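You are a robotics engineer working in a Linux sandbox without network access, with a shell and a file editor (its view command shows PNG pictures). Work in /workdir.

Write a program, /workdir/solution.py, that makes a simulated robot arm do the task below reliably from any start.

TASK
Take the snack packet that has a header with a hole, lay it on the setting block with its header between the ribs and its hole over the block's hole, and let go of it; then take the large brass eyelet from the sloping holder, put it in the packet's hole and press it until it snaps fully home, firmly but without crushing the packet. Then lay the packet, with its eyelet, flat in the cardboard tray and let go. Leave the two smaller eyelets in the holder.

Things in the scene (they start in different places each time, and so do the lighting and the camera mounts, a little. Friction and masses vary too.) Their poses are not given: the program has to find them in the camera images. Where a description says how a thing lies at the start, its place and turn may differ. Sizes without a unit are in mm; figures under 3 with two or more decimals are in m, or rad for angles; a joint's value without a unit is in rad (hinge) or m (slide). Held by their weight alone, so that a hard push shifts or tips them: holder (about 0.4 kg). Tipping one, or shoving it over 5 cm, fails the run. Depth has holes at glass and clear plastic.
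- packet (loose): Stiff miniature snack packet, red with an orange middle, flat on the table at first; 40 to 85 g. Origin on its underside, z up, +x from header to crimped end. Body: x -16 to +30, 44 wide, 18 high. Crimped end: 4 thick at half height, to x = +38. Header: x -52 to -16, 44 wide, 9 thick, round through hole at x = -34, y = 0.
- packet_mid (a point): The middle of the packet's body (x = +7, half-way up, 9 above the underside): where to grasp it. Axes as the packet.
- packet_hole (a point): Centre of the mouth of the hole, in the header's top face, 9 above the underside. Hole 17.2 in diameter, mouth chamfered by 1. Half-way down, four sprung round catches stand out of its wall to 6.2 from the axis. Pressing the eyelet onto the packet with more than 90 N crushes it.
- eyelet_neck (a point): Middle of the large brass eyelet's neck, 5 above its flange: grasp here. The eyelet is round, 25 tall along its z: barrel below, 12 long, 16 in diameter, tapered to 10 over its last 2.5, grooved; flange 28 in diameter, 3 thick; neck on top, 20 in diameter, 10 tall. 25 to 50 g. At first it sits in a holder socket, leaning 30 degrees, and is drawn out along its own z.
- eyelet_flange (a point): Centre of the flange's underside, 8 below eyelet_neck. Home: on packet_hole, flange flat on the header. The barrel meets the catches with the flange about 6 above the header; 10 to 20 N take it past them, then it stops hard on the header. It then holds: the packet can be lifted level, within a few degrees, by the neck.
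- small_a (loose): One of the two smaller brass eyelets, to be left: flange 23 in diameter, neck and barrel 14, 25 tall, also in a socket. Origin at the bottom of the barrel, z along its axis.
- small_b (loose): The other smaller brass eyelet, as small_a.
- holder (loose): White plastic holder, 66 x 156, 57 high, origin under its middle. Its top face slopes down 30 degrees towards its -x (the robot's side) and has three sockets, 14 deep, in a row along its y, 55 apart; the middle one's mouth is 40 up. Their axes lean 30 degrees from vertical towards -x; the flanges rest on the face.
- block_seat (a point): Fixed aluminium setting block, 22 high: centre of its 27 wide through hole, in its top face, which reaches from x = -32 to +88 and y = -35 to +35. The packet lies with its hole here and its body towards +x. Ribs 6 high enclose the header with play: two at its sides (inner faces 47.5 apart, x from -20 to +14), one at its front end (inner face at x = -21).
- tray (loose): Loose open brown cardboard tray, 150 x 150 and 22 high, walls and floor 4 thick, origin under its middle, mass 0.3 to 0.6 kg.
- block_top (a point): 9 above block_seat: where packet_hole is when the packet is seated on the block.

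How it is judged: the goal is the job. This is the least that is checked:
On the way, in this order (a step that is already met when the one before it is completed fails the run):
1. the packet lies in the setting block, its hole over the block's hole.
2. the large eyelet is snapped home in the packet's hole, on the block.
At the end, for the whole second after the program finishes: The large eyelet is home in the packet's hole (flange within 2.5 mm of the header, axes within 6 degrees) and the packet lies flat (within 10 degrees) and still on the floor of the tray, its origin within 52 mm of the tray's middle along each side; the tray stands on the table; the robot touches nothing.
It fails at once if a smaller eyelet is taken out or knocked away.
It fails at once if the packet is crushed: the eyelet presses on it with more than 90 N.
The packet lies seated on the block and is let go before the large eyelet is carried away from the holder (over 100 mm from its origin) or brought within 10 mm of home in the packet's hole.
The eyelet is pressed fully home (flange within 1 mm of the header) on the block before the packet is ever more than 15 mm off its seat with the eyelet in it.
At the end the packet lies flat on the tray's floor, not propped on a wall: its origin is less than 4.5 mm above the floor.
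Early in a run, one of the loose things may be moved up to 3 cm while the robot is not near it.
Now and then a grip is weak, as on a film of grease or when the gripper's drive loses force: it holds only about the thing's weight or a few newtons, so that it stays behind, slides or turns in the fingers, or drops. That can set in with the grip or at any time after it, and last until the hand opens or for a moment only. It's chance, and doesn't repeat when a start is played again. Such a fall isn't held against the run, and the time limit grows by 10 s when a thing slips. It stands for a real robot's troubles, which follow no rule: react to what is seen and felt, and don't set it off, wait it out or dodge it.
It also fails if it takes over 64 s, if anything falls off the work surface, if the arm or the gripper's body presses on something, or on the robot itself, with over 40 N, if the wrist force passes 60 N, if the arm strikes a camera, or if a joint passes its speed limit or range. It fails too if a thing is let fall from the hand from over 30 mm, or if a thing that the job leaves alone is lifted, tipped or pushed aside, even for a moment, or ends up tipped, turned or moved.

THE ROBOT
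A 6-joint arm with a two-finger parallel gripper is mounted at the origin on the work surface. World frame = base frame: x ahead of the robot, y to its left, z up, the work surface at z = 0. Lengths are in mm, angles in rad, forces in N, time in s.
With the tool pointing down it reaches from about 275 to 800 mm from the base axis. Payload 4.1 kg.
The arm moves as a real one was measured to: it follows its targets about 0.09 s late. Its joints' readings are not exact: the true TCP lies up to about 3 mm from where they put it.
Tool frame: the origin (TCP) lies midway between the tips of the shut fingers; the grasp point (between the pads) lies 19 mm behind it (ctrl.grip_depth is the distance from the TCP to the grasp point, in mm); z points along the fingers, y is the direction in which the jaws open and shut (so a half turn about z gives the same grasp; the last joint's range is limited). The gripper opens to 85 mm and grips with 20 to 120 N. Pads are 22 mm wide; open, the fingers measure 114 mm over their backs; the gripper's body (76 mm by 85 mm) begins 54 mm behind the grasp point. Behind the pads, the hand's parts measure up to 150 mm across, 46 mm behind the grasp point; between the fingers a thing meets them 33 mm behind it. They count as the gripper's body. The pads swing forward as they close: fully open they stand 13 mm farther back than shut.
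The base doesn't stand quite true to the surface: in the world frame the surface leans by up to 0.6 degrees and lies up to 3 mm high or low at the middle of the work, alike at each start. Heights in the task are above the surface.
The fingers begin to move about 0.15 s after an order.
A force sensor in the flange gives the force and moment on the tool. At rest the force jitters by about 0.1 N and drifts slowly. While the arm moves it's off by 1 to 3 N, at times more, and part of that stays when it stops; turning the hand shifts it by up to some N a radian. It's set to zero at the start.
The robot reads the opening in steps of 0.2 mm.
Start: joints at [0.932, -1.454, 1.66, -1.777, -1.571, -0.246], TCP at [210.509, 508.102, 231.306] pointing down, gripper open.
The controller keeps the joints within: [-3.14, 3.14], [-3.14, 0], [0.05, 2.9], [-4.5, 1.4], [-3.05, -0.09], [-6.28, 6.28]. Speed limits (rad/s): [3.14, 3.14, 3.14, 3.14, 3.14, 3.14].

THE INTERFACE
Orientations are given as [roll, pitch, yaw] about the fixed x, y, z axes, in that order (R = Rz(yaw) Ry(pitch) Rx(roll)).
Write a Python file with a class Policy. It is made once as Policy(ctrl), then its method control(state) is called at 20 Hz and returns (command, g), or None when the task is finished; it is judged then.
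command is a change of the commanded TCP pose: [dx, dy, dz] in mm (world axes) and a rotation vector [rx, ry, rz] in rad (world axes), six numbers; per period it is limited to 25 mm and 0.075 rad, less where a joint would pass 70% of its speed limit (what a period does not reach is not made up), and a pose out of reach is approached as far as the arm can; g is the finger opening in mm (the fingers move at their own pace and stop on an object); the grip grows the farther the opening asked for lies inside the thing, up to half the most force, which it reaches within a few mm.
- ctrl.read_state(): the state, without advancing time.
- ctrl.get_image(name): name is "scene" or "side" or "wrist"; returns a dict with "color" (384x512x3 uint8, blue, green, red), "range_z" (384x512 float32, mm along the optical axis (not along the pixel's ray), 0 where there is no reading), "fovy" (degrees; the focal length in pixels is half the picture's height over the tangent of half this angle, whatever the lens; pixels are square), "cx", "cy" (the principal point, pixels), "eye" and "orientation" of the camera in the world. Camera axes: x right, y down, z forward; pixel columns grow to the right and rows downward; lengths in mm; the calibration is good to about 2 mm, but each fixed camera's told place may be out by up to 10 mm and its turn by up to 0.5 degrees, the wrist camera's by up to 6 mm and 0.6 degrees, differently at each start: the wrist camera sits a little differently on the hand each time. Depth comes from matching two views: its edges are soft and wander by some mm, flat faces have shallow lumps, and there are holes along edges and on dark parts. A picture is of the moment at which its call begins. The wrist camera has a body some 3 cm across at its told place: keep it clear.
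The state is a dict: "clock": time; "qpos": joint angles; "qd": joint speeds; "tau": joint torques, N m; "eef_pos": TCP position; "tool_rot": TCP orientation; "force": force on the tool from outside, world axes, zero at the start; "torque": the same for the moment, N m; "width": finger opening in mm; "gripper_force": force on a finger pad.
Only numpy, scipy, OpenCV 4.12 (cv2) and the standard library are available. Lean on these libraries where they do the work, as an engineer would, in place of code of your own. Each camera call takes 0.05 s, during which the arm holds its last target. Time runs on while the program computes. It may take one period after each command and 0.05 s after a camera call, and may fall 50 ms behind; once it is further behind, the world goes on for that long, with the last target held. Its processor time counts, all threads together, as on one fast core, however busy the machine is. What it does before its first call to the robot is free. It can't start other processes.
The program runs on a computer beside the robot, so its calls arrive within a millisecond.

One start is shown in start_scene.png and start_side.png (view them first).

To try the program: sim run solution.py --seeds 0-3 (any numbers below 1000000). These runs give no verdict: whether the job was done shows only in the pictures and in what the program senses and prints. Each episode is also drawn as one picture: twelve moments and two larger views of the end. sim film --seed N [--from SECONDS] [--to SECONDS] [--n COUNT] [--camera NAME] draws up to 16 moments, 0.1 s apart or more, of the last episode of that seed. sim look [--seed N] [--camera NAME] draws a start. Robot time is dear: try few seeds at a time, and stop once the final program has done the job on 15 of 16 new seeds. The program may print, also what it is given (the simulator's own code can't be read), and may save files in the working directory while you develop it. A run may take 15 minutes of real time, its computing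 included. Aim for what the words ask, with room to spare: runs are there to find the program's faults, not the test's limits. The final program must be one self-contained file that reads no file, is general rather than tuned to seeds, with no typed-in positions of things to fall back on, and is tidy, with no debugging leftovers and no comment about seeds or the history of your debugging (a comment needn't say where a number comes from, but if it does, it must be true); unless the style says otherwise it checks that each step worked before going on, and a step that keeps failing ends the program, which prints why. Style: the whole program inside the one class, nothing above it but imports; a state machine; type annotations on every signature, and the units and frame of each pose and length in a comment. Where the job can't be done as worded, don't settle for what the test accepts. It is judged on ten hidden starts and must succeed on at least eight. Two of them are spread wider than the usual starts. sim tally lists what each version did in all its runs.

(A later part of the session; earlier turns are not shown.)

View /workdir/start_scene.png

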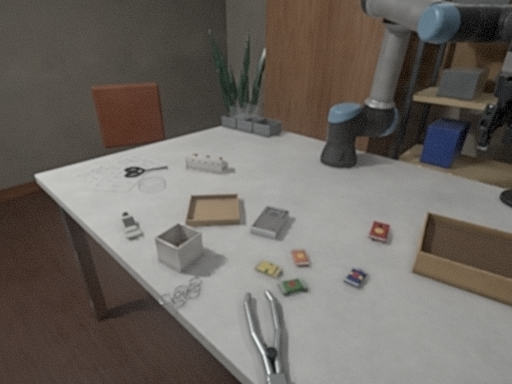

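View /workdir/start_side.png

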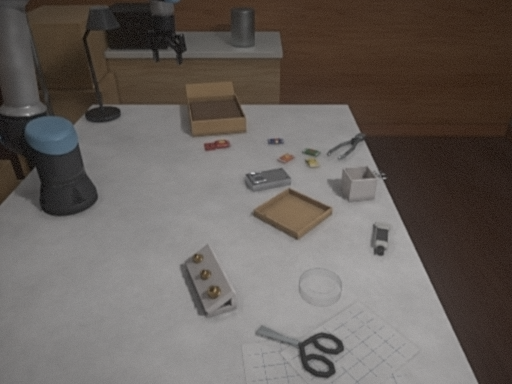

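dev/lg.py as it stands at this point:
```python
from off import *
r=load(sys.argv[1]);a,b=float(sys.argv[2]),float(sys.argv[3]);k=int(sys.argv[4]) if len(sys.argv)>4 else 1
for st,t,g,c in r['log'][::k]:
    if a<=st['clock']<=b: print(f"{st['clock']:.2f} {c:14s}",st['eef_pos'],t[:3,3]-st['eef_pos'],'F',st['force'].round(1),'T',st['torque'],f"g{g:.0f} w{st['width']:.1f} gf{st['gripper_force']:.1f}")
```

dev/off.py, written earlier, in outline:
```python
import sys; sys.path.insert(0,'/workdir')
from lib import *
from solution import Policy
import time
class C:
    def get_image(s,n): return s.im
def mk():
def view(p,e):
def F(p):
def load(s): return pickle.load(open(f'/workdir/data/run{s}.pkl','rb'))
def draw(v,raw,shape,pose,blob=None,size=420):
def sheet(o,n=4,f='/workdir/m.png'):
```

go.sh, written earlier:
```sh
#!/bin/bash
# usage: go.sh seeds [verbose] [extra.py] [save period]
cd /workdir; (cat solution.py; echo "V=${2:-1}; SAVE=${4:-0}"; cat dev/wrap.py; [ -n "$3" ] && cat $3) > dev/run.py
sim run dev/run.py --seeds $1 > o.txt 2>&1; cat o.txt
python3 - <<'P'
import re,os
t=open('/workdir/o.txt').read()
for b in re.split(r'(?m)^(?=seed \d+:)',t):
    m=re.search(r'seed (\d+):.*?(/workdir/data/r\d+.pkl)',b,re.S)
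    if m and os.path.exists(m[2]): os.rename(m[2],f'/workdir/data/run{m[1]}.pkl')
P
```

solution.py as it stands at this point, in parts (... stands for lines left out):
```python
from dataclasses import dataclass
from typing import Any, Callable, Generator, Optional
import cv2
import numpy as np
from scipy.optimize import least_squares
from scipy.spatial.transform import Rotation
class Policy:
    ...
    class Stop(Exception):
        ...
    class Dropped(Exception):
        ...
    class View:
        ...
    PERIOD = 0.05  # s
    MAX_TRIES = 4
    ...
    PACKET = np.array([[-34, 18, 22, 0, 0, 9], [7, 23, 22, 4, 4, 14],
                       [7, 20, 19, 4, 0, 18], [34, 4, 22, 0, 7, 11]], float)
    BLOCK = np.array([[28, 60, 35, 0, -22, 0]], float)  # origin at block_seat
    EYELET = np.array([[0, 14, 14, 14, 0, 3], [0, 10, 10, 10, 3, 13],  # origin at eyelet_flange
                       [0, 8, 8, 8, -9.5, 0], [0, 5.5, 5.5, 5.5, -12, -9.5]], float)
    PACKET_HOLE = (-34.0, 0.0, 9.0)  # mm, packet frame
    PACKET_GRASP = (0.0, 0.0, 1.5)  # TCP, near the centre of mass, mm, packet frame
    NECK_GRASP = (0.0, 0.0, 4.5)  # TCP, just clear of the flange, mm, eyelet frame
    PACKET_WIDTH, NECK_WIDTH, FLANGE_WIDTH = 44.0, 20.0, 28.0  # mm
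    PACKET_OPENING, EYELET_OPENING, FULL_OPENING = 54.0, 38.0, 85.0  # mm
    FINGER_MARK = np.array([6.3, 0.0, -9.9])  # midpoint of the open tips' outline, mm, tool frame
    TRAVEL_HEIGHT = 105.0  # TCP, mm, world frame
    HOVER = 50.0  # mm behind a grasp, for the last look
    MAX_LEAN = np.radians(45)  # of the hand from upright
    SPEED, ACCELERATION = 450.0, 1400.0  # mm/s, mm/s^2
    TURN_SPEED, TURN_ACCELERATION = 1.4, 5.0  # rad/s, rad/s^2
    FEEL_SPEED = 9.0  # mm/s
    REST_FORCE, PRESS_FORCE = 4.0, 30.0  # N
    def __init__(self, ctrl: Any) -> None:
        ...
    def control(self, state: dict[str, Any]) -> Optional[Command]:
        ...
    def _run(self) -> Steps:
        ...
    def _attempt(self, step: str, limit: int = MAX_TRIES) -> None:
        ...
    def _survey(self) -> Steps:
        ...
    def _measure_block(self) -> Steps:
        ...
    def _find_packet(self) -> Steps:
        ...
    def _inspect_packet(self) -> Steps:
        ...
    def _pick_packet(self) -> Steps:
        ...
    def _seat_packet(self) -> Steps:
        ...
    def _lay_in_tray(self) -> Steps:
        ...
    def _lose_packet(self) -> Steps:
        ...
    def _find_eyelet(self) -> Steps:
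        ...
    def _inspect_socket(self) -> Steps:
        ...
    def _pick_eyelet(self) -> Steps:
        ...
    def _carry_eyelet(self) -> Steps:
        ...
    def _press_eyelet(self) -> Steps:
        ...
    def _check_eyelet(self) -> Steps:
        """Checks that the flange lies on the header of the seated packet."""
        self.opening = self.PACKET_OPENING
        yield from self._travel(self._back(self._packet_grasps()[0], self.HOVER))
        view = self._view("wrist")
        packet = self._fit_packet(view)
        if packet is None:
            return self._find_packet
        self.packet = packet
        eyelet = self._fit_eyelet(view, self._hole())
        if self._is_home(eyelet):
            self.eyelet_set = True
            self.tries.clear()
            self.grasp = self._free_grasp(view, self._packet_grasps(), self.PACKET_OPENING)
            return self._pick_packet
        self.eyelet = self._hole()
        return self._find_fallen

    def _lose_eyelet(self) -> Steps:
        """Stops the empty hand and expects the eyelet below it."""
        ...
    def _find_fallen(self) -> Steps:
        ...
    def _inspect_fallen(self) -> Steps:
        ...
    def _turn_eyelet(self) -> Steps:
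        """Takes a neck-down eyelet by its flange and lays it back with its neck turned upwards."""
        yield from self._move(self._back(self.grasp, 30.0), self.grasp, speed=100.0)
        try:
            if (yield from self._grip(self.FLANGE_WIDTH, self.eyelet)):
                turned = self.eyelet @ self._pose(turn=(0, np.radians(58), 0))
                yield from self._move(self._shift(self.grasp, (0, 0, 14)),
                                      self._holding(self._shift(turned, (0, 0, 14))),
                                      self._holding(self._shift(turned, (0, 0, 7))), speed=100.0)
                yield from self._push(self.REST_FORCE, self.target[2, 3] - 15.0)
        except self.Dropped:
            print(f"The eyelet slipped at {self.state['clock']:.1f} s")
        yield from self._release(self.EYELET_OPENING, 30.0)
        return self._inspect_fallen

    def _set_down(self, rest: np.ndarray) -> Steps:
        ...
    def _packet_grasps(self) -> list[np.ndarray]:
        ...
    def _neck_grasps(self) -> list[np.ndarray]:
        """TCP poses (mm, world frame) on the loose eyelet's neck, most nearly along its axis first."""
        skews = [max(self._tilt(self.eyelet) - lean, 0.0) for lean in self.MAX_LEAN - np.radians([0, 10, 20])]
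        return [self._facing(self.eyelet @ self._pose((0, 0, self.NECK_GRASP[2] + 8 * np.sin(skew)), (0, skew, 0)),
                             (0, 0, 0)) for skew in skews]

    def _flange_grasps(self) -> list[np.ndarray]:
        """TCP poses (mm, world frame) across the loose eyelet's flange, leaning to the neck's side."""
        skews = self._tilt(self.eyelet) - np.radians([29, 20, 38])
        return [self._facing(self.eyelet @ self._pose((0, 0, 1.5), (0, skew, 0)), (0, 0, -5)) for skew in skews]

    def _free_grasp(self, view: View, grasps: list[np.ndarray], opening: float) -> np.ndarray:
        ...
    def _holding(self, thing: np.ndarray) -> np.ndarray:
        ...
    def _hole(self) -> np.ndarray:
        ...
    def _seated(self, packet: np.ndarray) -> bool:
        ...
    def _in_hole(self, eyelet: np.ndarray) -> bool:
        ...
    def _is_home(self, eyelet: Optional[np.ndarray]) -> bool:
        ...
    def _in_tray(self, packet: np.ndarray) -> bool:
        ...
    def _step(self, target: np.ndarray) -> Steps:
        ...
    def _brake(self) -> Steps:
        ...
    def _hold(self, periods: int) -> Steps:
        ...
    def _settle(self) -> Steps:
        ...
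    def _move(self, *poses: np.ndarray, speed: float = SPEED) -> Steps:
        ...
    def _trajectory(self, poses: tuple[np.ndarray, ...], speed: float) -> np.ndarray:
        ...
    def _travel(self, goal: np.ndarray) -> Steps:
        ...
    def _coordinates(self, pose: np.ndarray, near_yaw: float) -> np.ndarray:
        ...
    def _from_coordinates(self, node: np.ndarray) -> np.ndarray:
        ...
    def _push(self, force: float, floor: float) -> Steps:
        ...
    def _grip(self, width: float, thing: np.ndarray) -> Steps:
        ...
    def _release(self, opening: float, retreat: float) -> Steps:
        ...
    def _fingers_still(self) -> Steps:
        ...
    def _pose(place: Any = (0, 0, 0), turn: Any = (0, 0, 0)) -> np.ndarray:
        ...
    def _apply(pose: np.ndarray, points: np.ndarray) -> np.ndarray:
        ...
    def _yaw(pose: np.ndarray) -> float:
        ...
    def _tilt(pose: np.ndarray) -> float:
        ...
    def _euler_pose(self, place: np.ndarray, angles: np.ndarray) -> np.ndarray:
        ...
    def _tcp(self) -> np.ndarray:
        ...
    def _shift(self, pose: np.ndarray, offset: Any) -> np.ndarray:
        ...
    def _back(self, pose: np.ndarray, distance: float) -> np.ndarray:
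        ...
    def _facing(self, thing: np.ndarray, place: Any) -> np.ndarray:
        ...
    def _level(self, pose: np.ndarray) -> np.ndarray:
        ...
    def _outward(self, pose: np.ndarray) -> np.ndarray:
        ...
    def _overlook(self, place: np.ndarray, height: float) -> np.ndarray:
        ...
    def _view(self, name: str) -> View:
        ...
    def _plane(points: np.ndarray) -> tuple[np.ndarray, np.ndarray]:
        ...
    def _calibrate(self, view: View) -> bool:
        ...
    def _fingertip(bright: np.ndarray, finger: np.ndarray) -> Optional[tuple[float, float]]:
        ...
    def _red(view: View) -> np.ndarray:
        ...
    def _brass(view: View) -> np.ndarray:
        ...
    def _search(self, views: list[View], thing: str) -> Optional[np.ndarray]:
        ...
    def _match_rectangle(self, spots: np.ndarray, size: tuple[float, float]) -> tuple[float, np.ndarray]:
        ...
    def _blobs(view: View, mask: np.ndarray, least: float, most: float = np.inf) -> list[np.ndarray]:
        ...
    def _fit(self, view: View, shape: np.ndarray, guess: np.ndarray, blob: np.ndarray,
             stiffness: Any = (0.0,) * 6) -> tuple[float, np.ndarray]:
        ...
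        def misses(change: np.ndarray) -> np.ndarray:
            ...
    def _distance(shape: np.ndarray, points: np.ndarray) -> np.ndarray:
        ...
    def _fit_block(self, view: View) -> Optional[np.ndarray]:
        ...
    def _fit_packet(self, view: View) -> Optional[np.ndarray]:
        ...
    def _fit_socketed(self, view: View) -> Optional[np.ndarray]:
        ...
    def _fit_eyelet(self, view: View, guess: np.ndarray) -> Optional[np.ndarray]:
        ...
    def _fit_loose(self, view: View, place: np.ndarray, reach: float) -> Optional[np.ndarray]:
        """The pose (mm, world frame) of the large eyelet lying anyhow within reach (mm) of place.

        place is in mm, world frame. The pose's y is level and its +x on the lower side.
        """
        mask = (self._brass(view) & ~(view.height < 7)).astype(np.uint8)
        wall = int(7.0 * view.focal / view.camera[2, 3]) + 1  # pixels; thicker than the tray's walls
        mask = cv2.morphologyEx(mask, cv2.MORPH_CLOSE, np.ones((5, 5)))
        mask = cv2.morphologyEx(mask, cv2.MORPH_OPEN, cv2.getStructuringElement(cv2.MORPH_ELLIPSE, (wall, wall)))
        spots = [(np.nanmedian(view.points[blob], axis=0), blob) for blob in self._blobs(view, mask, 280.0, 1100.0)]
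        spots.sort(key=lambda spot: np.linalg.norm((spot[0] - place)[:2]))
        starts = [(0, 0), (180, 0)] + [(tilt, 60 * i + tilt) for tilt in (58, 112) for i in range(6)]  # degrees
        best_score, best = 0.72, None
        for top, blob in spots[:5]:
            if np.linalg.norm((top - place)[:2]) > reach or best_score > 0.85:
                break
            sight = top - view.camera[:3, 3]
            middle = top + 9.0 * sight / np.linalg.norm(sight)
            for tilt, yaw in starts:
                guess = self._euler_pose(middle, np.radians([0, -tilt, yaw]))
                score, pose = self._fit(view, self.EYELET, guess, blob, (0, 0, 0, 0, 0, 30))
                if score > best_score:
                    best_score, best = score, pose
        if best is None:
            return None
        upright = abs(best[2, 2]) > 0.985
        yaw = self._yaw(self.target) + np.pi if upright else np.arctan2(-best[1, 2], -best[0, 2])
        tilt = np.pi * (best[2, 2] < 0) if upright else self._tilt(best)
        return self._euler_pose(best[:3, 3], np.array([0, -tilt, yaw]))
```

```bash
cd /workdir; cat > dev/ed.py <<'E'
class Ed:
    def __enter__(o): o.s=open('/workdir/solution.py').read(); return o
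    def __exit__(o,t,*a):
        if t is None: open('/workdir/solution.py','w').write(o.s)
    def rep(o,a,b):
        assert o.s.count(a)==1,(a,o.s.count(a)); o.s=o.s.replace(a,b)
    def between(o,a,b,new):
        i=o.s.index(a);j=o.s.index(b,i) if b else len(o.s);o.s=o.s[:i]+new+o.s[j:]
E
cd dev; python3 - <<'E'
from ed import Ed
with Ed() as e:
    e.rep("np.arctan2(-best[1, 2], -best[0, 2])","np.arctan2(best[1, 2], best[0, 2])")
    e.rep("np.array([0, -tilt, yaw])","np.array([0, tilt, yaw])")
    e.rep("np.radians([0, -tilt, yaw])","np.radians([0, tilt, yaw])")
    e.rep("8 * np.sin(skew)), (0, skew, 0))","8 * np.sin(skew)), (0, -skew, 0))")
    e.rep("(0, 0, 1.5), (0, skew, 0))","(0, 0, 1.5), (0, -skew, 0))")
    e.rep("turn=(0, np.radians(58), 0)","turn=(0, -np.radians(58), 0)")
    e.rep('''        self.eyelet = self._hole()
        return self._find_fallen
''','''        self.eyelet = self._hole()
        if self._seated(packet) or (eyelet is not None and self._in_hole(eyelet)):
            return self._find_fallen
        return self._inspect_packet
''')
E
cd ..; dev/go.sh 2-5 1 | grep -v _search
```

```text
seed 2: ran (34.69 s, 0.34 s of it while the program computed)
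  peaks (forces smoothed over 0.04 s; joint_speed as a share of its limit): {'wrist_N': 28.1, 'joint_speed': 0.7}
  printed:
    /workdir/data/r2200757490.pkl
      0.0 _survey
      0.4 _measure_block
      2.8     _fit_block  #3 [0.9] [ 492.2 -124.8   22.9] [  0.   0. -10.]  | tool [ 61.8 -10.7  74.9] [ 180.     0.  -177.5] 0.04s
      2.8 _find_packet
      4.2     _fit_packet  #4 [0.65, 0.94] [455.3 203.3   3.3] [  0.8   0.7 -16.8]  | tool [ 27.5   5.7 141.7] [-179.2   -0.7 -170.7] 0.04s
      4.2 _inspect_packet
      5.2     _fit_packet  #5 [0.53, 0.95] [455.9 203.1   2.9] [  0.4   0.8 -17.1]  | tool [-0.7 -0.1 51.8] [-179.6   -0.8 -179.7] 0.04s
      5.2 _pick_packet
      6.3 _seat_packet
      6.6 _lose_packet
    The packet slipped at 6.6 s
      7.4 _find_packet
      8.1     _fit_packet  #6 [0.61, 0.94] [456.5 202.8   3.3] [  0.6   0.6 -16.7]  | tool [ 28.8  10.2 141.7] [-179.4   -0.6  179.6] 0.04s
      8.1 _inspect_packet
      9.1     _fit_packet  #7 [0.53, 0.95] [457.2 202.9   2.9] [  1.3   0.9 -17.1]  | tool [-0.7  0.3 51.8] [-178.7   -0.9 -179.7] 0.04s
      9.1 _pick_packet
     10.2 _seat_packet
     12.2     _fit_packet  #8 [0.54, 0.91] [ 526.1 -130.7   67.4] [  0.2  -0.2 -10.2]  | tool [-0.1 -0.1  2.3] [-178.6   -0.8 -179.8] | blk [ 0.3  0.2 44.4] [ 0.2 -0.2 -0.2] 0.05s
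     12.9 _push
     15.2 _inspect_packet
     15.6     _fit_packet  #9 [0.54, 0.95] [ 525.8 -130.3   22. ] [ 0.3  0.6 -9.7]  | tool [-0.   0.5 52.4] [-179.7   -0.6  179.7] | blk [ 0.1  0.2 -0.5] [0.3 0.6 0.3] 0.04s
     15.6 _find_eyelet
     16.9     _fit_socketed  #10 [0.9, 0.53, 0.58] [ 490.9 -403.5   37.8] [  0.  -29.9 -36.4]  | tool [ 41.3 -57.8 130.5] [-180.    29.9  178.9] 0.06s
     16.9 _inspect_socket
     18.3     _fit_socketed  #11 [0.92, 0.6, 0.6] [ 490.2 -403.3   38.2] [ -0.  -29.7 -36.7]  | tool [ 0.4 -0.3 53.8] [ 179.9   -0.2 -179.7] 0.06s
     18.3 _pick_eyelet
     20.1 _carry_eyelet
     22.0     _fit_eyelet  #12 [0.78] [ 492.5 -124.5   62.8] [ 0.2  0.2 -9.7]  | tool [0.1 0.1 5.2] [-179.8   -0.2 -180. ] | hole [-0.3  0.3 31.4] [-0.2 -0.4 -0. ] 0.02s
     22.0     _fit_packet  #12 [0.45, 0.49] None  0.05s
     22.5 _press_eyelet
     22.5 _push
     25.8 _check_eyelet
     26.5     _fit_packet  #13 [0.55, 0.96] [ 526.5 -131.5   22. ] [  0.6   0.6 -11. ]  | tool [-0.8 -1.  51.4] [-179.4   -0.6 -178.7] | blk [ 0.9  0.  -0.5] [ 0.6  0.6 -1. ] 0.05s
     26.5     _fit_eyelet  #13 [0.92] [ 492.5 -125.3   31.4] [  0.7   0.5 -11. ]  | tool [33.7 -0.7 42. ] [-179.3   -0.5 -178.7] | hole [-0.6 -0.3  0.1] [ 0.1 -0.1 -0. ] 0.02s
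     26.5 _pick_packet
     27.6 _lay_in_tray
     30.1     _fit_packet  #15 [0.54, 0.93] [616.2  80.3  53.3] [ -0.2   0.  -10.2]  | tool [-5.9  0.4  2.1] [-179.6   -0.6  179.2] 0.04s
     30.8 _push
     32.9 _inspect_packet
     33.3     _fit_packet  #16 [0.54, 0.92] [616.1  79.7   7.2] [  1.2   3.6 -11.9]  | tool [-0.2 -0.2 53. ] [-178.8   -3.6 -179.2] 0.05s
     33.3     _fit_eyelet  #16 [0.91] [582.5  86.2  18.3] [  1.5   2.3 -11.9]  | tool [34.  -0.3 41.9] [-178.5   -2.3 -179.1] | hole [-0.9 -0.4 -0.1] [ 0.3 -1.3 -0. ] 0.02s
    Done at 33.3 s
seed 3: ran (30.55 s, 0.3 s of it while the program computed)
  peaks (forces smoothed over 0.04 s; joint_speed as a share of its limit): {'wrist_N': 29.92, 'joint_speed': 0.61}
  printed:
    /workdir/data/r2200754540.pkl
      0.0 _survey
      0.4 _measure_block
      2.9     _fit_block  #3 [0.89] [463.7 -92.2  22.6] [0.  0.  9.5]  | tool [55.8 -8.3 69.7] [180.   0. 178.] 0.05s
      2.9 _find_packet
      4.3     _fit_packet  #4 [0.6, 0.97] [497.2 291.6   4. ] [ 1.  -0.4 55.4]  | tool [ 45.7  14.4 141. ] [-179.     0.4  132.2] 0.04s
      4.3 _inspect_packet
      5.6     _fit_packet  #5 [0.45, 0.94] [496.8 293.9   3.8] [-0.1 -0.5 56.1]  | tool [-1.8  1.6 51.5] [179.9   0.5 179.3] 0.05s
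      5.6 _pick_packet
      6.7 _seat_packet
      8.8     _fit_packet  #6 [0.55, 0.92] [497.2 -86.5  67.1] [-0.   0.2 10. ]  | tool [-5.8  0.2  2.2] [179.9   0.3 179.6] | blk [-0.1 -0.2 44.7] [-0.   0.2  0.4] 0.05s
      9.5 _push
     11.7 _inspect_packet
     12.0     _fit_packet  #7 [0.5, 0.9] [497.8 -87.   22.5] [ 0.3 -0.   7.7]  | tool [-0.6 -0.6 51.6] [-179.8    0.  -178.2] | blk [ 0.5  0.5 -0.2] [ 0.3 -0.  -1.8] 0.05s
     12.0 _find_eyelet
     13.3     _fit_socketed  #8 [0.89, 0.57, 0.55] [ 567.8 -310.9   38.4] [  0.  -30.3  14.7]  | tool [ 42.3   5.6 120. ] [ 180.    30.3 -179.7] 0.06s
     13.3 _inspect_socket
     14.2     _fit_socketed  #9 [0.91, 0.62, 0.58] [ 567.3 -310.6   39.1] [ -0.  -30.3  14.9]  | tool [-0.2  0.5 53.6] [-179.9    0.   179.8] 0.05s
     14.2 _pick_eyelet
     16.0 _carry_eyelet
     17.8     _fit_eyelet  #10 [0.79] [464.1 -91.5  62.9] [1.4 0.2 7.7]  | tool [0.1 0.3 5.1] [-178.6   -0.2 -180. ] | hole [-0.   0.3 31.5] [ 1.2  0.3 -0. ] 0.02s
     17.8     _fit_packet  #10 [0.48, 0.5] None  0.03s
     18.3 _press_eyelet
     18.3 _push
     21.7 _check_eyelet
     22.3     _fit_packet  #11 [0.53, 0.92] [498.5 -88.3  22.3] [ 0.4 -0.3  6.5]  | tool [-0.6 -1.3 51.6] [-179.6    0.3 -178.8] | blk [ 1.  -0.1 -0.5] [ 0.4 -0.3 -3. ] 0.04s
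     22.3     _fit_eyelet  #11 [0.94] [464.3 -92.1  31.2] [-0.2  0.8  6.5]  | tool [33.8 -0.5 42.7] [ 179.8   -0.8 -178.8] | hole [-0.3  0.1  0.1] [-0.5  1.  -0. ] 0.02s
     22.3 _pick_packet
     23.4 _lay_in_tray
     26.0     _fit_packet  #13 [0.46, 0.93] [649.   29.9  52.3] [-0.2  0.2  6.5]  | tool [ 0.  -0.2  2.1] [-179.8    0.1  180. ] 0.05s
     26.7 _push
     28.9 _inspect_packet
     29.1     _fit_packet  #14 [0.53, 0.96] [649.   30.3   6.9] [0.5 2.7 6.5]  | tool [-0.2  0.1 52.4] [-179.4   -2.7 -180. ] 0.04s
     29.1     _fit_eyelet  #14 [0.93] [615.1  26.3  17.5] [0.  2.8 6.5]  | tool [33.9 -0.  41.8] [-180.    -2.8 -180. ] | hole [-0.6 -0.1  0. ] [-0.5  0.1 -0. ] 0.02s
    Done at 29.1 s
seed 4: ran (29.57 s, 0.37 s of it while the program computed)
  peaks (forces smoothed over 0.04 s; joint_speed as a share of its limit): {'wrist_N': 29.13, 'joint_speed': 0.6}
  printed:
    /workdir/data/r2200818934.pkl
      0.0 _survey
      0.4 _measure_block
      2.7     _fit_block  #3 [0.89] [470.8   0.3  23.5] [  0.   0. -11.]  | tool [49.8 -3.6 72.2] [ 180.     0.  -176.5] 0.05s
      2.7 _find_packet
      3.9     _fit_packet  #4 [0.6, 0.93] [478.3 257.3   3.5] [ 1.   0.3 -8.8]  | tool [ 22.3  31.6 141.6] [-179.    -0.4 -178.7] 0.03s
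      3.9 _inspect_packet
      4.9     _fit_packet  #5 [0.51, 0.95] [478.6 257.6   3.2] [ 1.   0.5 -8.3]  | tool [-0.3  0.4 51.6] [-179.    -0.5  179.5] 0.05s
      4.9 _pick_packet
      6.0 _seat_packet
      7.9     _fit_packet  #6 [0.52, 0.88] [504.4  -6.1  68.5] [  0.1  -0.6 -11.3]  | tool [-0.1 -0.   1.8] [-179.     0.1 -179.7] | blk [ 0.3  0.3 44.6] [ 0.1 -0.6 -0.3] 0.05s
      8.6 _push
     10.7 _inspect_packet
     11.1     _fit_packet  #7 [0.48, 0.91] [503.1  -5.6  23.1] [  0.5   0.1 -10.2]  | tool [ 1.2  0.5 51.9] [-179.4   -0.1  179.2] | blk [-1.1 -0.1 -0.4] [0.5 0.1 0.8] 0.04s
     11.1 _find_eyelet
     12.4     _fit_socketed  #8 [0.89, 0.56, 0.56] [ 501.4 -315.3   38.2] [ -0.  -30.1   0.3]  | tool [ 30.5 -40.8 127.6] [180.   30.1 179.7] 0.06s
     12.4 _inspect_socket
     13.4     _fit_socketed  #9 [0.9, 0.59, 0.6] [ 500.6 -315.4   39. ] [  0.  -30.3  -0. ]  | tool [ 0.2 -0.1 53.4] [ 179.8    0.2 -179.7] 0.06s
     13.4 _pick_eyelet
     15.1 _carry_eyelet
     17.0     _fit_eyelet  #10 [0.8] [469.4   0.3  63.7] [  1.    1.6 -10.2]  | tool [ 0.4 -0.   5.1] [-179.    -1.6 -180. ] | hole [-0.3  0.2 31.5] [ 0.5  1.5 -0. ] 0.02s
     17.0     _fit_packet  #10 [0.39, 0.43] None  0.04s
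     17.6 _press_eyelet
     17.6 _push
     20.9 _check_eyelet
     21.5     _fit_packet  #11 [0.52, 0.92] [502.8  -6.6  22.9] [  0.4   0.4 -11.4]  | tool [ 0.1 -1.1 51.7] [-179.6   -0.4 -178.8] | blk [-1.2 -0.5 -0.4] [ 0.4  0.4 -0.4] 0.05s
     21.5     _fit_eyelet  #11 [0.94] [469.7   0.   32.2] [ -0.5  -1.1 -11.4]  | tool [33.8 -0.3 42.3] [ 179.5    1.1 -178.8] | hole [0.2 0.1 0. ] [-0.9 -1.6  0. ] 0.02s
     21.5 _pick_packet
     22.6 _lay_in_tray
     25.0     _fit_packet  #13 [0.52, 0.91] [680.1  -0.9  51.9] [  0.5   0.  -11.7]  | tool [-0.6  0.1  2.2] [-179.1   -0.5 -179.7] 0.05s
     25.7 _push
     27.8 _inspect_packet
     28.1     _fit_packet  #14 [0.57, 0.91] [679.9  -0.5   6.7] [  1.2   3.  -10.6]  | tool [-0.4  0.5 52.3] [-178.8   -3.   179.2] 0.06s
     28.1     _fit_eyelet  #14 [0.83] [646.1   5.6  17.4] [  0.1   1.8 -10.6]  | tool [33.8 -0.2 41.6] [-179.9   -1.8  179.2] | hole [-0.8 -0.1 -0.1] [-1.1 -1.2  0. ] 0.02s
    Done at 28.1 s
seed 5: ran (30.59 s, 0.34 s of it while the program computed)
  peaks (forces smoothed over 0.04 s; joint_speed as a share of its limit): {'wrist_N': 29.11, 'joint_speed': 0.6}
  printed:
    /workdir/data/r2200779197.pkl
      0.0 _survey
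      0.4 _measure_block
      2.6     _fit_block  #3 [0.89] [506.5  65.   24.4] [ 0.   0.  -2.5]  | tool [57.1 -5.6 78.3] [180.    0.  174.9] 0.05s
      2.6 _find_packet
      3.4     _fit_packet  #4 [0.93, 0.58] [521.1 160.    2.8] [ -0.4   1.  -94.2]  | tool [ 10.   -6.2 142.3] [179.6  -1.  -93.3] 0.04s
      3.4 _inspect_packet
      5.2     _fit_packet  #5 [0.93, 0.51] [519.9 158.6   2.3] [  0.2   1.1 -93.6]  | tool [-1.5 -1.  51.8] [-179.8   -1.1  179.5] 0.04s
      5.2 _pick_packet
      6.3 _seat_packet
      8.7     _fit_packet  #6 [0.51, 0.88] [540.7  64.5  69.1] [ 0.3  0.  -1.4]  | tool [-6.3  0.7  2. ] [-179.6   -1.1  178.9] | blk [ 0.2  0.4 44.7] [0.3 0.  1.1] 0.06s
      9.4 _push
     11.6 _inspect_packet
     12.0     _fit_packet  #7 [0.53, 0.93] [540.2  63.   23.7] [ 0.6  0.2 -3.6]  | tool [ 0.3 -0.5 52.1] [-179.3   -0.2 -178.9] | blk [-0.3  0.1 -0.5] [ 0.6  0.2 -1.1] 0.05s
     12.0 _find_eyelet
     13.4     _fit_socketed  #8 [0.9, 0.63, 0.57] [ 435.5 -178.9   39.5] [  0.  -30.   14.1]  | tool [ 30.4  64.9 132.2] [-180.    30.  -179.1] 0.06s
     13.4 _inspect_socket
     14.3     _fit_socketed  #9 [0.91, 0.62, 0.62] [ 435.  -179.1   40.1] [  0.  -30.2  14.2]  | tool [-0.  -0.  53.8] [-180.     0.2  179.9] 0.05s
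     14.3 _pick_eyelet
     16.1 _carry_eyelet
     17.9     _fit_eyelet  #10 [0.79] [506.2  64.9  64.2] [ 1.1  1.1 -3.6]  | tool [0.1 0.1 5.2] [-178.9   -1.1 -180. ] | hole [-0.2  0.3 31.3] [ 0.5  0.8 -0. ] 0.02s
     17.9     _fit_packet  #10 [] None  0.00s
     18.4 _press_eyelet
     18.4 _push
     21.8 _check_eyelet
     22.4     _fit_packet  #11 [0.53, 0.89] [540.8  62.3  23.7] [ 0.6  0.  -4.4]  | tool [-0.7 -0.6 51.4] [-179.4   -0.  -179.2] | blk [ 0.4 -0.  -0.6] [ 0.6  0.  -1.9] 0.05s
     22.4     _fit_eyelet  #11 [0.94] [506.3  64.7  32.8] [ 0.8  0.9 -4.4]  | tool [33.8 -0.3 42.3] [-179.2   -0.9 -179.2] | hole [-0.5 -0.2  0.1] [ 0.2  0.9 -0. ] 0.02s
     22.4 _pick_packet
     23.5 _lay_in_tray
     26.1     _fit_packet  #13 [0.49, 0.94] [ 622.9 -149.9   50.6] [-0.7  0.5 -3.9]  | tool [0.1 0.1 2.4] [179.9  -0.6 179.5] 0.05s
     26.8 _push
     28.9 _inspect_packet
     29.2     _fit_packet  #14 [0.51, 0.92] [ 623.  -150.2    5.3] [ 0.8  3.  -5.2]  | tool [-0.3 -0.2 52.5] [-179.2   -3.  -179.3] 0.04s
     29.2     _fit_eyelet  #14 [0.94] [ 589.  -147.3   16.2] [ 0.8  3.3 -5.1]  | tool [33.9  0.1 41.5] [-179.2   -3.3 -179.3] | hole [-0.7 -0.   0.2] [0.  0.3 0. ] 0.02s
    Done at 29.2 s
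seed 2 drawn, picture: /workdir/pics/film_24_2.png
seed 3 drawn, picture: /workdir/pics/film_24_3.png
seed 4 drawn, picture: /workdir/pics/film_24_4.png
seed 5 drawn, picture: /workdir/pics/film_24_5.png
4 run
```

View /workdir/pics/film_24_2.png

```bash
cd /workdir/dev; python3 lg.py 2 5.9 6.8; python3 lg.py 3 5.9 6.9; python3 lg.py 3 20.5 21.4;  python3 - <<'E'
from off import *
for s in (2,3,4,5):
  r=load(s);L=r['log']
  q=np.array([l[0]['qd'] for l in L]);i=np.argmax(abs(q).max(1));print(s,L[i][0]['clock'],q[i],L[i][3])
o=[]
for s,i in ((3,5),(5,5),(5,10),(3,12)):
  o.append(load(s)['img'][i][2]['color'])
sheet(o,2)
E
```

View /workdir/m.png

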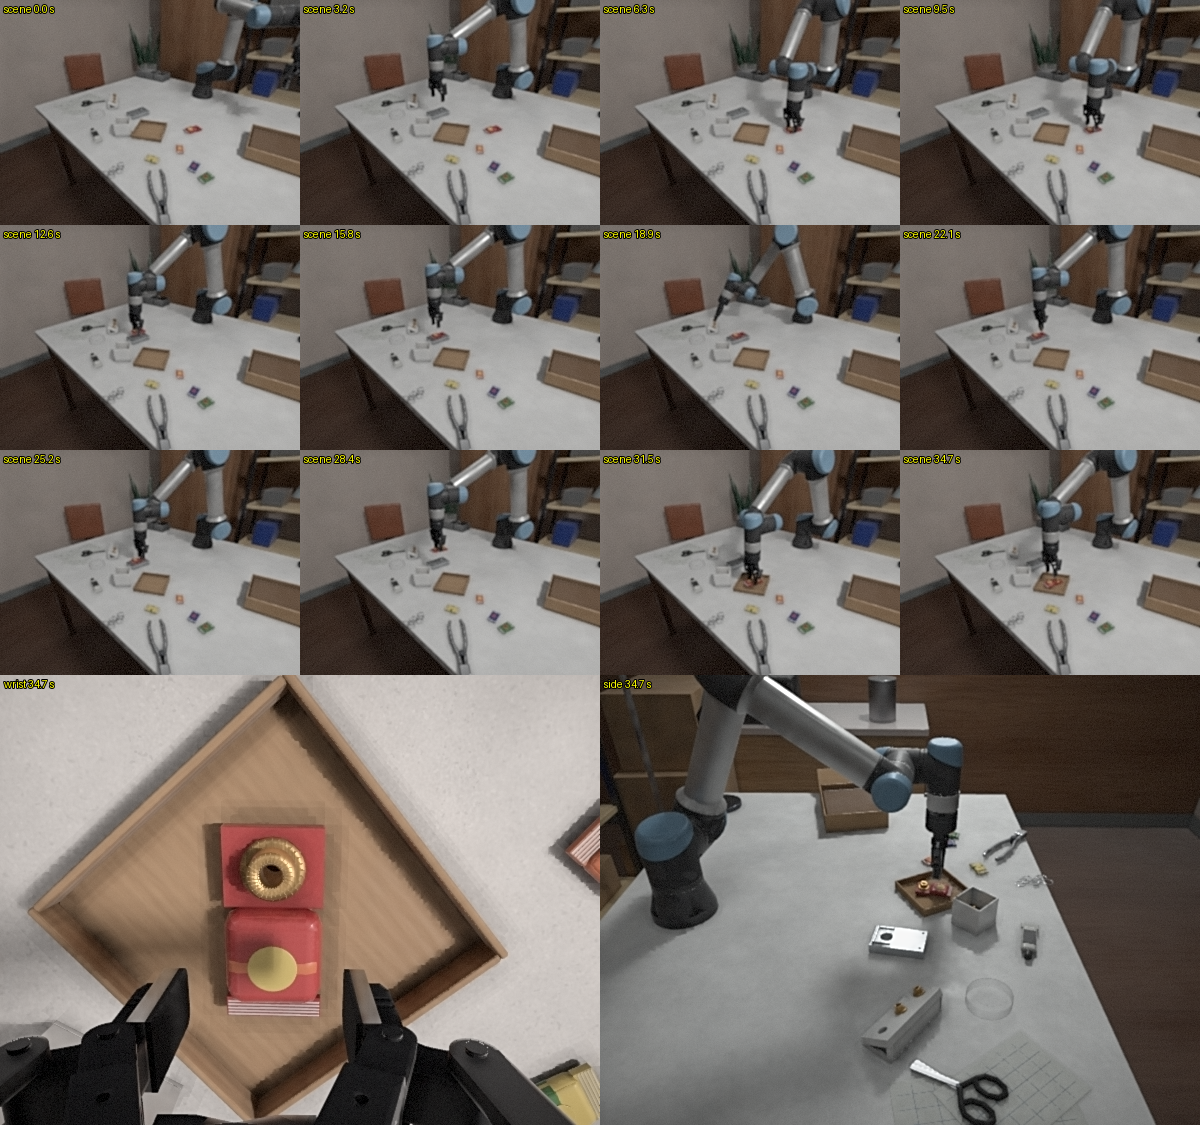

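```text
5.92 _pick_packet   [455.84 203.04   4.33] [0.09 0.02 0.07] F [-1.   1.5  0.7] T [-0.   -0.01  0.02] g29 w54.1 gf0.0
5.97 _pick_packet   [455.89 203.05   4.37] [0.03 0.   0.04] F [-1.   1.4  0.7] T [-0.   -0.02  0.03] g29 w54.1 gf0.0
6.02 _pick_packet   [455.92 203.05   4.39] [0.01 0.01 0.02] F [-1.   1.5  0.6] T [-0.01 -0.01  0.01] g29 w54.1 gf0.0
6.07 _pick_packet   [455.94 203.05   4.4 ] [-0.02  0.    0.01] F [-0.9  1.6  0.7] T [-0.01 -0.02  0.02] g29 w54.1 gf0.0
6.12 _pick_packet   [455.95 203.07   4.42] [-0.02 -0.01 -0.01] F [-1.   1.6  0.5] T [-0.01 -0.02  0.02] g29 w48.1 gf0.0
6.17 _pick_packet   [456.25 203.1    4.74] [-0.33 -0.05 -0.33] F [0.9 2.3 5.1] T [ 0.09 -0.3   0.  ] g29 w42.5 gf62.7
6.22 _pick_packet   [456.3  203.11   4.78] [-0.38 -0.06 -0.37] F [-0.7  1.6  5.6] T [-0.01  0.    0.03] g29 w42.5 gf63.1
6.27 _seat_packet   [456.29 203.12   4.78] [-0.36 -0.07  1.68] F [-0.6  1.7  6. ] T [0.01 0.03 0.01] g29 w42.5 gf63.2
6.32 _seat_packet   [456.21 203.11   4.87] [-0.28 -0.05  5.7 ] F [-0.6  1.4 -0.1] T [ 0.01 -0.03  0.02] g29 w42.5 gf62.6
6.37 _seat_packet   [455.81 203.02   5.77] [ 0.11  0.03 10.95] F [-0.9  1.9 -1.6] T [-0.01 -0.01  0.02] g29 w42.5 gf62.5
6.42 _seat_packet   [455.66 203.     8.61] [ 0.27  0.05 16.33] F [-0.8  1.9 -2. ] T [-0.02 -0.02  0.04] g29 w43.4 gf24.0
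6.47 _seat_packet   [455.65 202.98  13.54] [ 0.28  0.07 21.66] F [-1.2  2.  -1.7] T [-0.03 -0.01  0.02] g29 w43.9 gf3.9
6.52 _seat_packet   [455.66 202.99  20.55] [ 0.26  0.07 26.96] F [-1.   1.  -1.6] T [ 0.01 -0.01  0.02] g29 w44.0 gf1.3
6.57 _seat_packet   [455.73 202.99  29.64] [ 0.19  0.06 32.25] F [-0.1  1.8 -2. ] T [ 0.   -0.01  0.01] g29 w40.1 gf0.0
6.62 _lose_packet   [455.77 203.01  40.74] [ 0.16  0.05 31.93] F [-1.1  0.7 -2.2] T [-0.02 -0.01  0.01] g29 w32.3 gf0.0
6.67 _lose_packet   [455.93 203.04  53.6 ] [-0.    0.01 26.25] F [-1.2  0.9 -0.6] T [-0.02 -0.01  0.03] g29 w29.1 gf0.0
6.72 _lose_packet   [456.25 203.11  65.71] [-0.33 -0.06 17.73] F [ 0.5  2.3 -0. ] T [-0.02 -0.01  0.02] g29 w29.1 gf0.0
6.77 _lose_packet   [456.43 203.16  74.99] [-0.5  -0.1   8.45] F [0.7 1.8 1.2] T [-0.01 -0.01 -0.01] g54 w29.1 gf0.0
5.94 _pick_packet   [494.58 289.7   39.3 ] [ -1.14  -0.76 -14.38] F [-1.5 -1.4 -0.7] T [-0.05  0.04  0.01] g54 w54.1 gf0.0
5.99 _pick_packet   [493.86 289.24  33.73] [ -0.42  -0.3  -14.41] F [-2.6 -1.3 -0.4] T [-0.05  0.04 -0.  ] g54 w54.1 gf0.0
6.04 _pick_packet   [493.59 289.03  28.16] [ -0.15  -0.08 -14.44] F [-2.3 -1.8 -0.1] T [-0.02  0.03 -0.  ] g54 w54.1 gf0.0
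6.09 _pick_packet   [493.52 288.96  22.54] [ -0.08  -0.02 -14.42] F [-1.9 -1.6 -0.4] T [-0.02  0.03  0.  ] g54 w54.1 gf0.0
6.14 _pick_packet   [493.5  288.94  16.95] [ -0.06  -0.   -11.64] F [-1.8 -2.1 -0.5] T [-0.01  0.03  0.  ] g54 w54.1 gf0.0
6.19 _pick_packet   [493.41 288.93  11.5 ] [ 0.03  0.01 -6.18] F [-1.2 -1.8 -0.9] T [-0.01  0.   -0.01] g54 w54.1 gf0.0
6.24 _pick_packet   [493.28 288.86   7.5 ] [ 0.16  0.08 -2.18] F [-2.4 -1.9 -0.9] T [-0.02  0.02 -0.01] g54 w54.1 gf0.0
6.29 _pick_packet   [493.19 288.84   5.72] [ 0.25  0.1  -0.4 ] F [-1.5 -1.9 -0.8] T [-0.03  0.03  0.01] g54 w54.1 gf0.0
6.34 _pick_packet   [493.27 288.87   5.25] [0.17 0.07 0.07] F [-1.4 -1.9 -0.4] T [-0.02  0.01  0.01] g54 w54.1 gf0.0
6.39 _pick_packet   [493.37 288.91   5.24] [0.07 0.03 0.08] F [-1.4 -1.8 -0.3] T [-0.03  0.02  0.  ] g29 w54.1 gf0.0
6.44 _pick_packet   [493.39 288.92   5.24] [0.05 0.02 0.08] F [-1.4 -1.7 -0.2] T [-0.02  0.01  0.01] g29 w54.1 gf0.0
6.49 _pick_packet   [493.43 288.92   5.28] [0.01 0.03 0.04] F [-1.3 -1.8 -0.2] T [-0.03  0.01 -0.  ] g29 w54.1 gf0.0
6.54 _pick_packet   [493.44 288.93   5.31] [0.   0.01 0.01] F [-1.5 -1.7 -0.1] T [-0.02  0.01 -0.02] g29 w54.1 gf0.0
6.59 _pick_packet   [493.44 288.94   5.31] [ 0.   -0.    0.01] F [-1.2 -1.7 -0.2] T [-0.02  0.03 -0.01] g29 w48.1 gf0.0
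6.64 _pick_packet   [493.68 288.98   5.65] [-0.24 -0.04 -0.33] F [-0.2 -0.9  4. ] T [ 0.06 -0.24 -0.  ] g29 w42.5 gf63.4
6.69 _pick_packet   [493.74 289.03   5.69] [-0.3  -0.09 -0.37] F [-1.9 -1.5  4.1] T [ 0.02  0.08 -0.01] g29 w42.5 gf63.7
6.74 _seat_packet   [493.76 289.03   5.7 ] [-0.32 -0.08  1.66] F [-1.7 -1.8  4.4] T [-0.01  0.08  0.01] g29 w42.5 gf63.8
6.79 _seat_packet   [493.66 289.     5.78] [-0.22 -0.06  5.64] F [-1.6 -1.3 -0.8] T [-0.03 -0.02 -0.  ] g29 w42.5 gf63.2
6.84 _seat_packet   [493.33 288.88   6.65] [ 0.11  0.06 10.87] F [-2.4 -1.5 -2.8] T [-0.01  0.04 -0.01] g29 w42.5 gf63.1
6.89 _seat_packet   [493.19 288.84   9.45] [ 0.25  0.1  16.21] F [-1.7 -1.7 -3.3] T [-0.    0.01  0.  ] g29 w42.5 gf63.1
20.54 _push          [465.19 -92.38  35.95] [-1.08  0.62 -0.67] F [-7.7  0.9 26.9] T [ 0.46  1.53 -0.02] g5 w16.5 gf61.8
20.59 _push          [465.11 -92.33  36.04] [-1.    0.57 -0.38] F [-4.5 -0.5 19.1] T [0.12 0.7  0.01] g5 w16.5 gf61.0
20.64 _push          [465.03 -92.28  36.21] [-0.92  0.52 -0.3 ] F [-1.8 -1.3 12. ] T [-0.13 -0.1   0.01] g5 w16.5 gf60.1
20.69 _push          [464.9  -92.2   36.36] [-0.79  0.44 -0.27] F [-1.4 -1.4  8. ] T [-0.09 -0.22 -0.  ] g5 w16.5 gf59.7
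20.74 _push          [464.72 -92.08  36.42] [-0.61  0.32 -0.22] F [-1.8 -1.4  5.9] T [-0.08 -0.24  0.01] g5 w16.5 gf59.5
20.79 _push          [464.59 -92.01  36.49] [-0.48  0.25 -0.28] F [-1.2 -1.5  3.7] T [-0.07 -0.26  0.01] g38 w16.5 gf59.3
20.84 _push          [464.52 -91.95  36.55] [-0.41  0.19 -0.34] F [-1.3 -1.2  3. ] T [-0.02 -0.22  0.  ] g38 w16.5 gf59.2
20.89 _push          [464.48 -91.93  36.55] [-0.37  0.17 -0.34] F [-1.3 -1.4  3.2] T [-0.06 -0.23 -0.  ] g38 w16.5 gf59.2
20.94 _push          [464.44 -91.92  36.53] [-0.33  0.16 -0.32] F [-1.3 -1.   3.1] T [-0.06 -0.26  0.01] g38 w16.5 gf59.2
20.99 _push          [464.27 -91.85  36.39] [-0.16  0.09 -0.18] F [-2.5 -0.7 -0.8] T [0.03 0.04 0.  ] g38 w22.4 gf0.0
21.04 _push          [464.13 -91.78  36.26] [-0.02  0.02 -0.05] F [-2.2 -0.5 -0.8] T [0.05 0.05 0.01] g38 w29.8 gf0.0
21.09 _push          [464.12 -91.78  36.23] [-0.01  0.02 -0.02] F [-2.3 -1.1 -0.8] T [0.02 0.03 0.  ] g38 w36.9 gf0.0
21.14 _push          [464.13 -91.78  36.23] [-0.02  0.02 -0.02] F [-2.1 -0.6 -0.6] T [0.03 0.03 0.  ] g38 w37.9 gf0.0
21.19 _push          [464.11 -91.77  36.22] [-0.    0.01 -0.01] F [-2.  -0.4 -0.9] T [0.03 0.04 0.02] g38 w38.1 gf0.0
21.24 _push          [464.11 -91.76  36.22] [-0.02  0.05  1.99] F [-2.2 -0.6 -0.5] T [0.02 0.03 0.01] g38 w38.1 gf0.0
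21.29 _push          [464.05 -91.73  36.32] [0.02 0.11 5.89] F [-2.3 -1.  -1.1] T [0.03 0.05 0.02] g38 w38.1 gf0.0
21.34 _push          [463.96 -91.66  37.45] [ 0.06  0.18 10.76] F [-1.9 -0.8 -2.3] T [0.02 0.03 0.01] g38 w38.1 gf0.0
21.39 _push          [463.85 -91.53  40.3 ] [ 0.14  0.15 11.91] F [-1.8 -1.1 -1.8] T [0.03 0.02 0.  ] g38 w38.1 gf0.0
2 17.3667 [-0.4  -0.34  1.54 -2.2   0.37 -0.35] _inspect_socket
3 1.4917 [-0.84 -0.06  0.23 -0.17  0.   -1.93] _measure_block
4 1.4167 [-0.81 -0.06  0.25 -0.2  -0.   -1.87] _measure_block
5 16.9833 [ 1.53  0.45 -0.7   0.54 -0.9   1.89] _carry_eyelet
```

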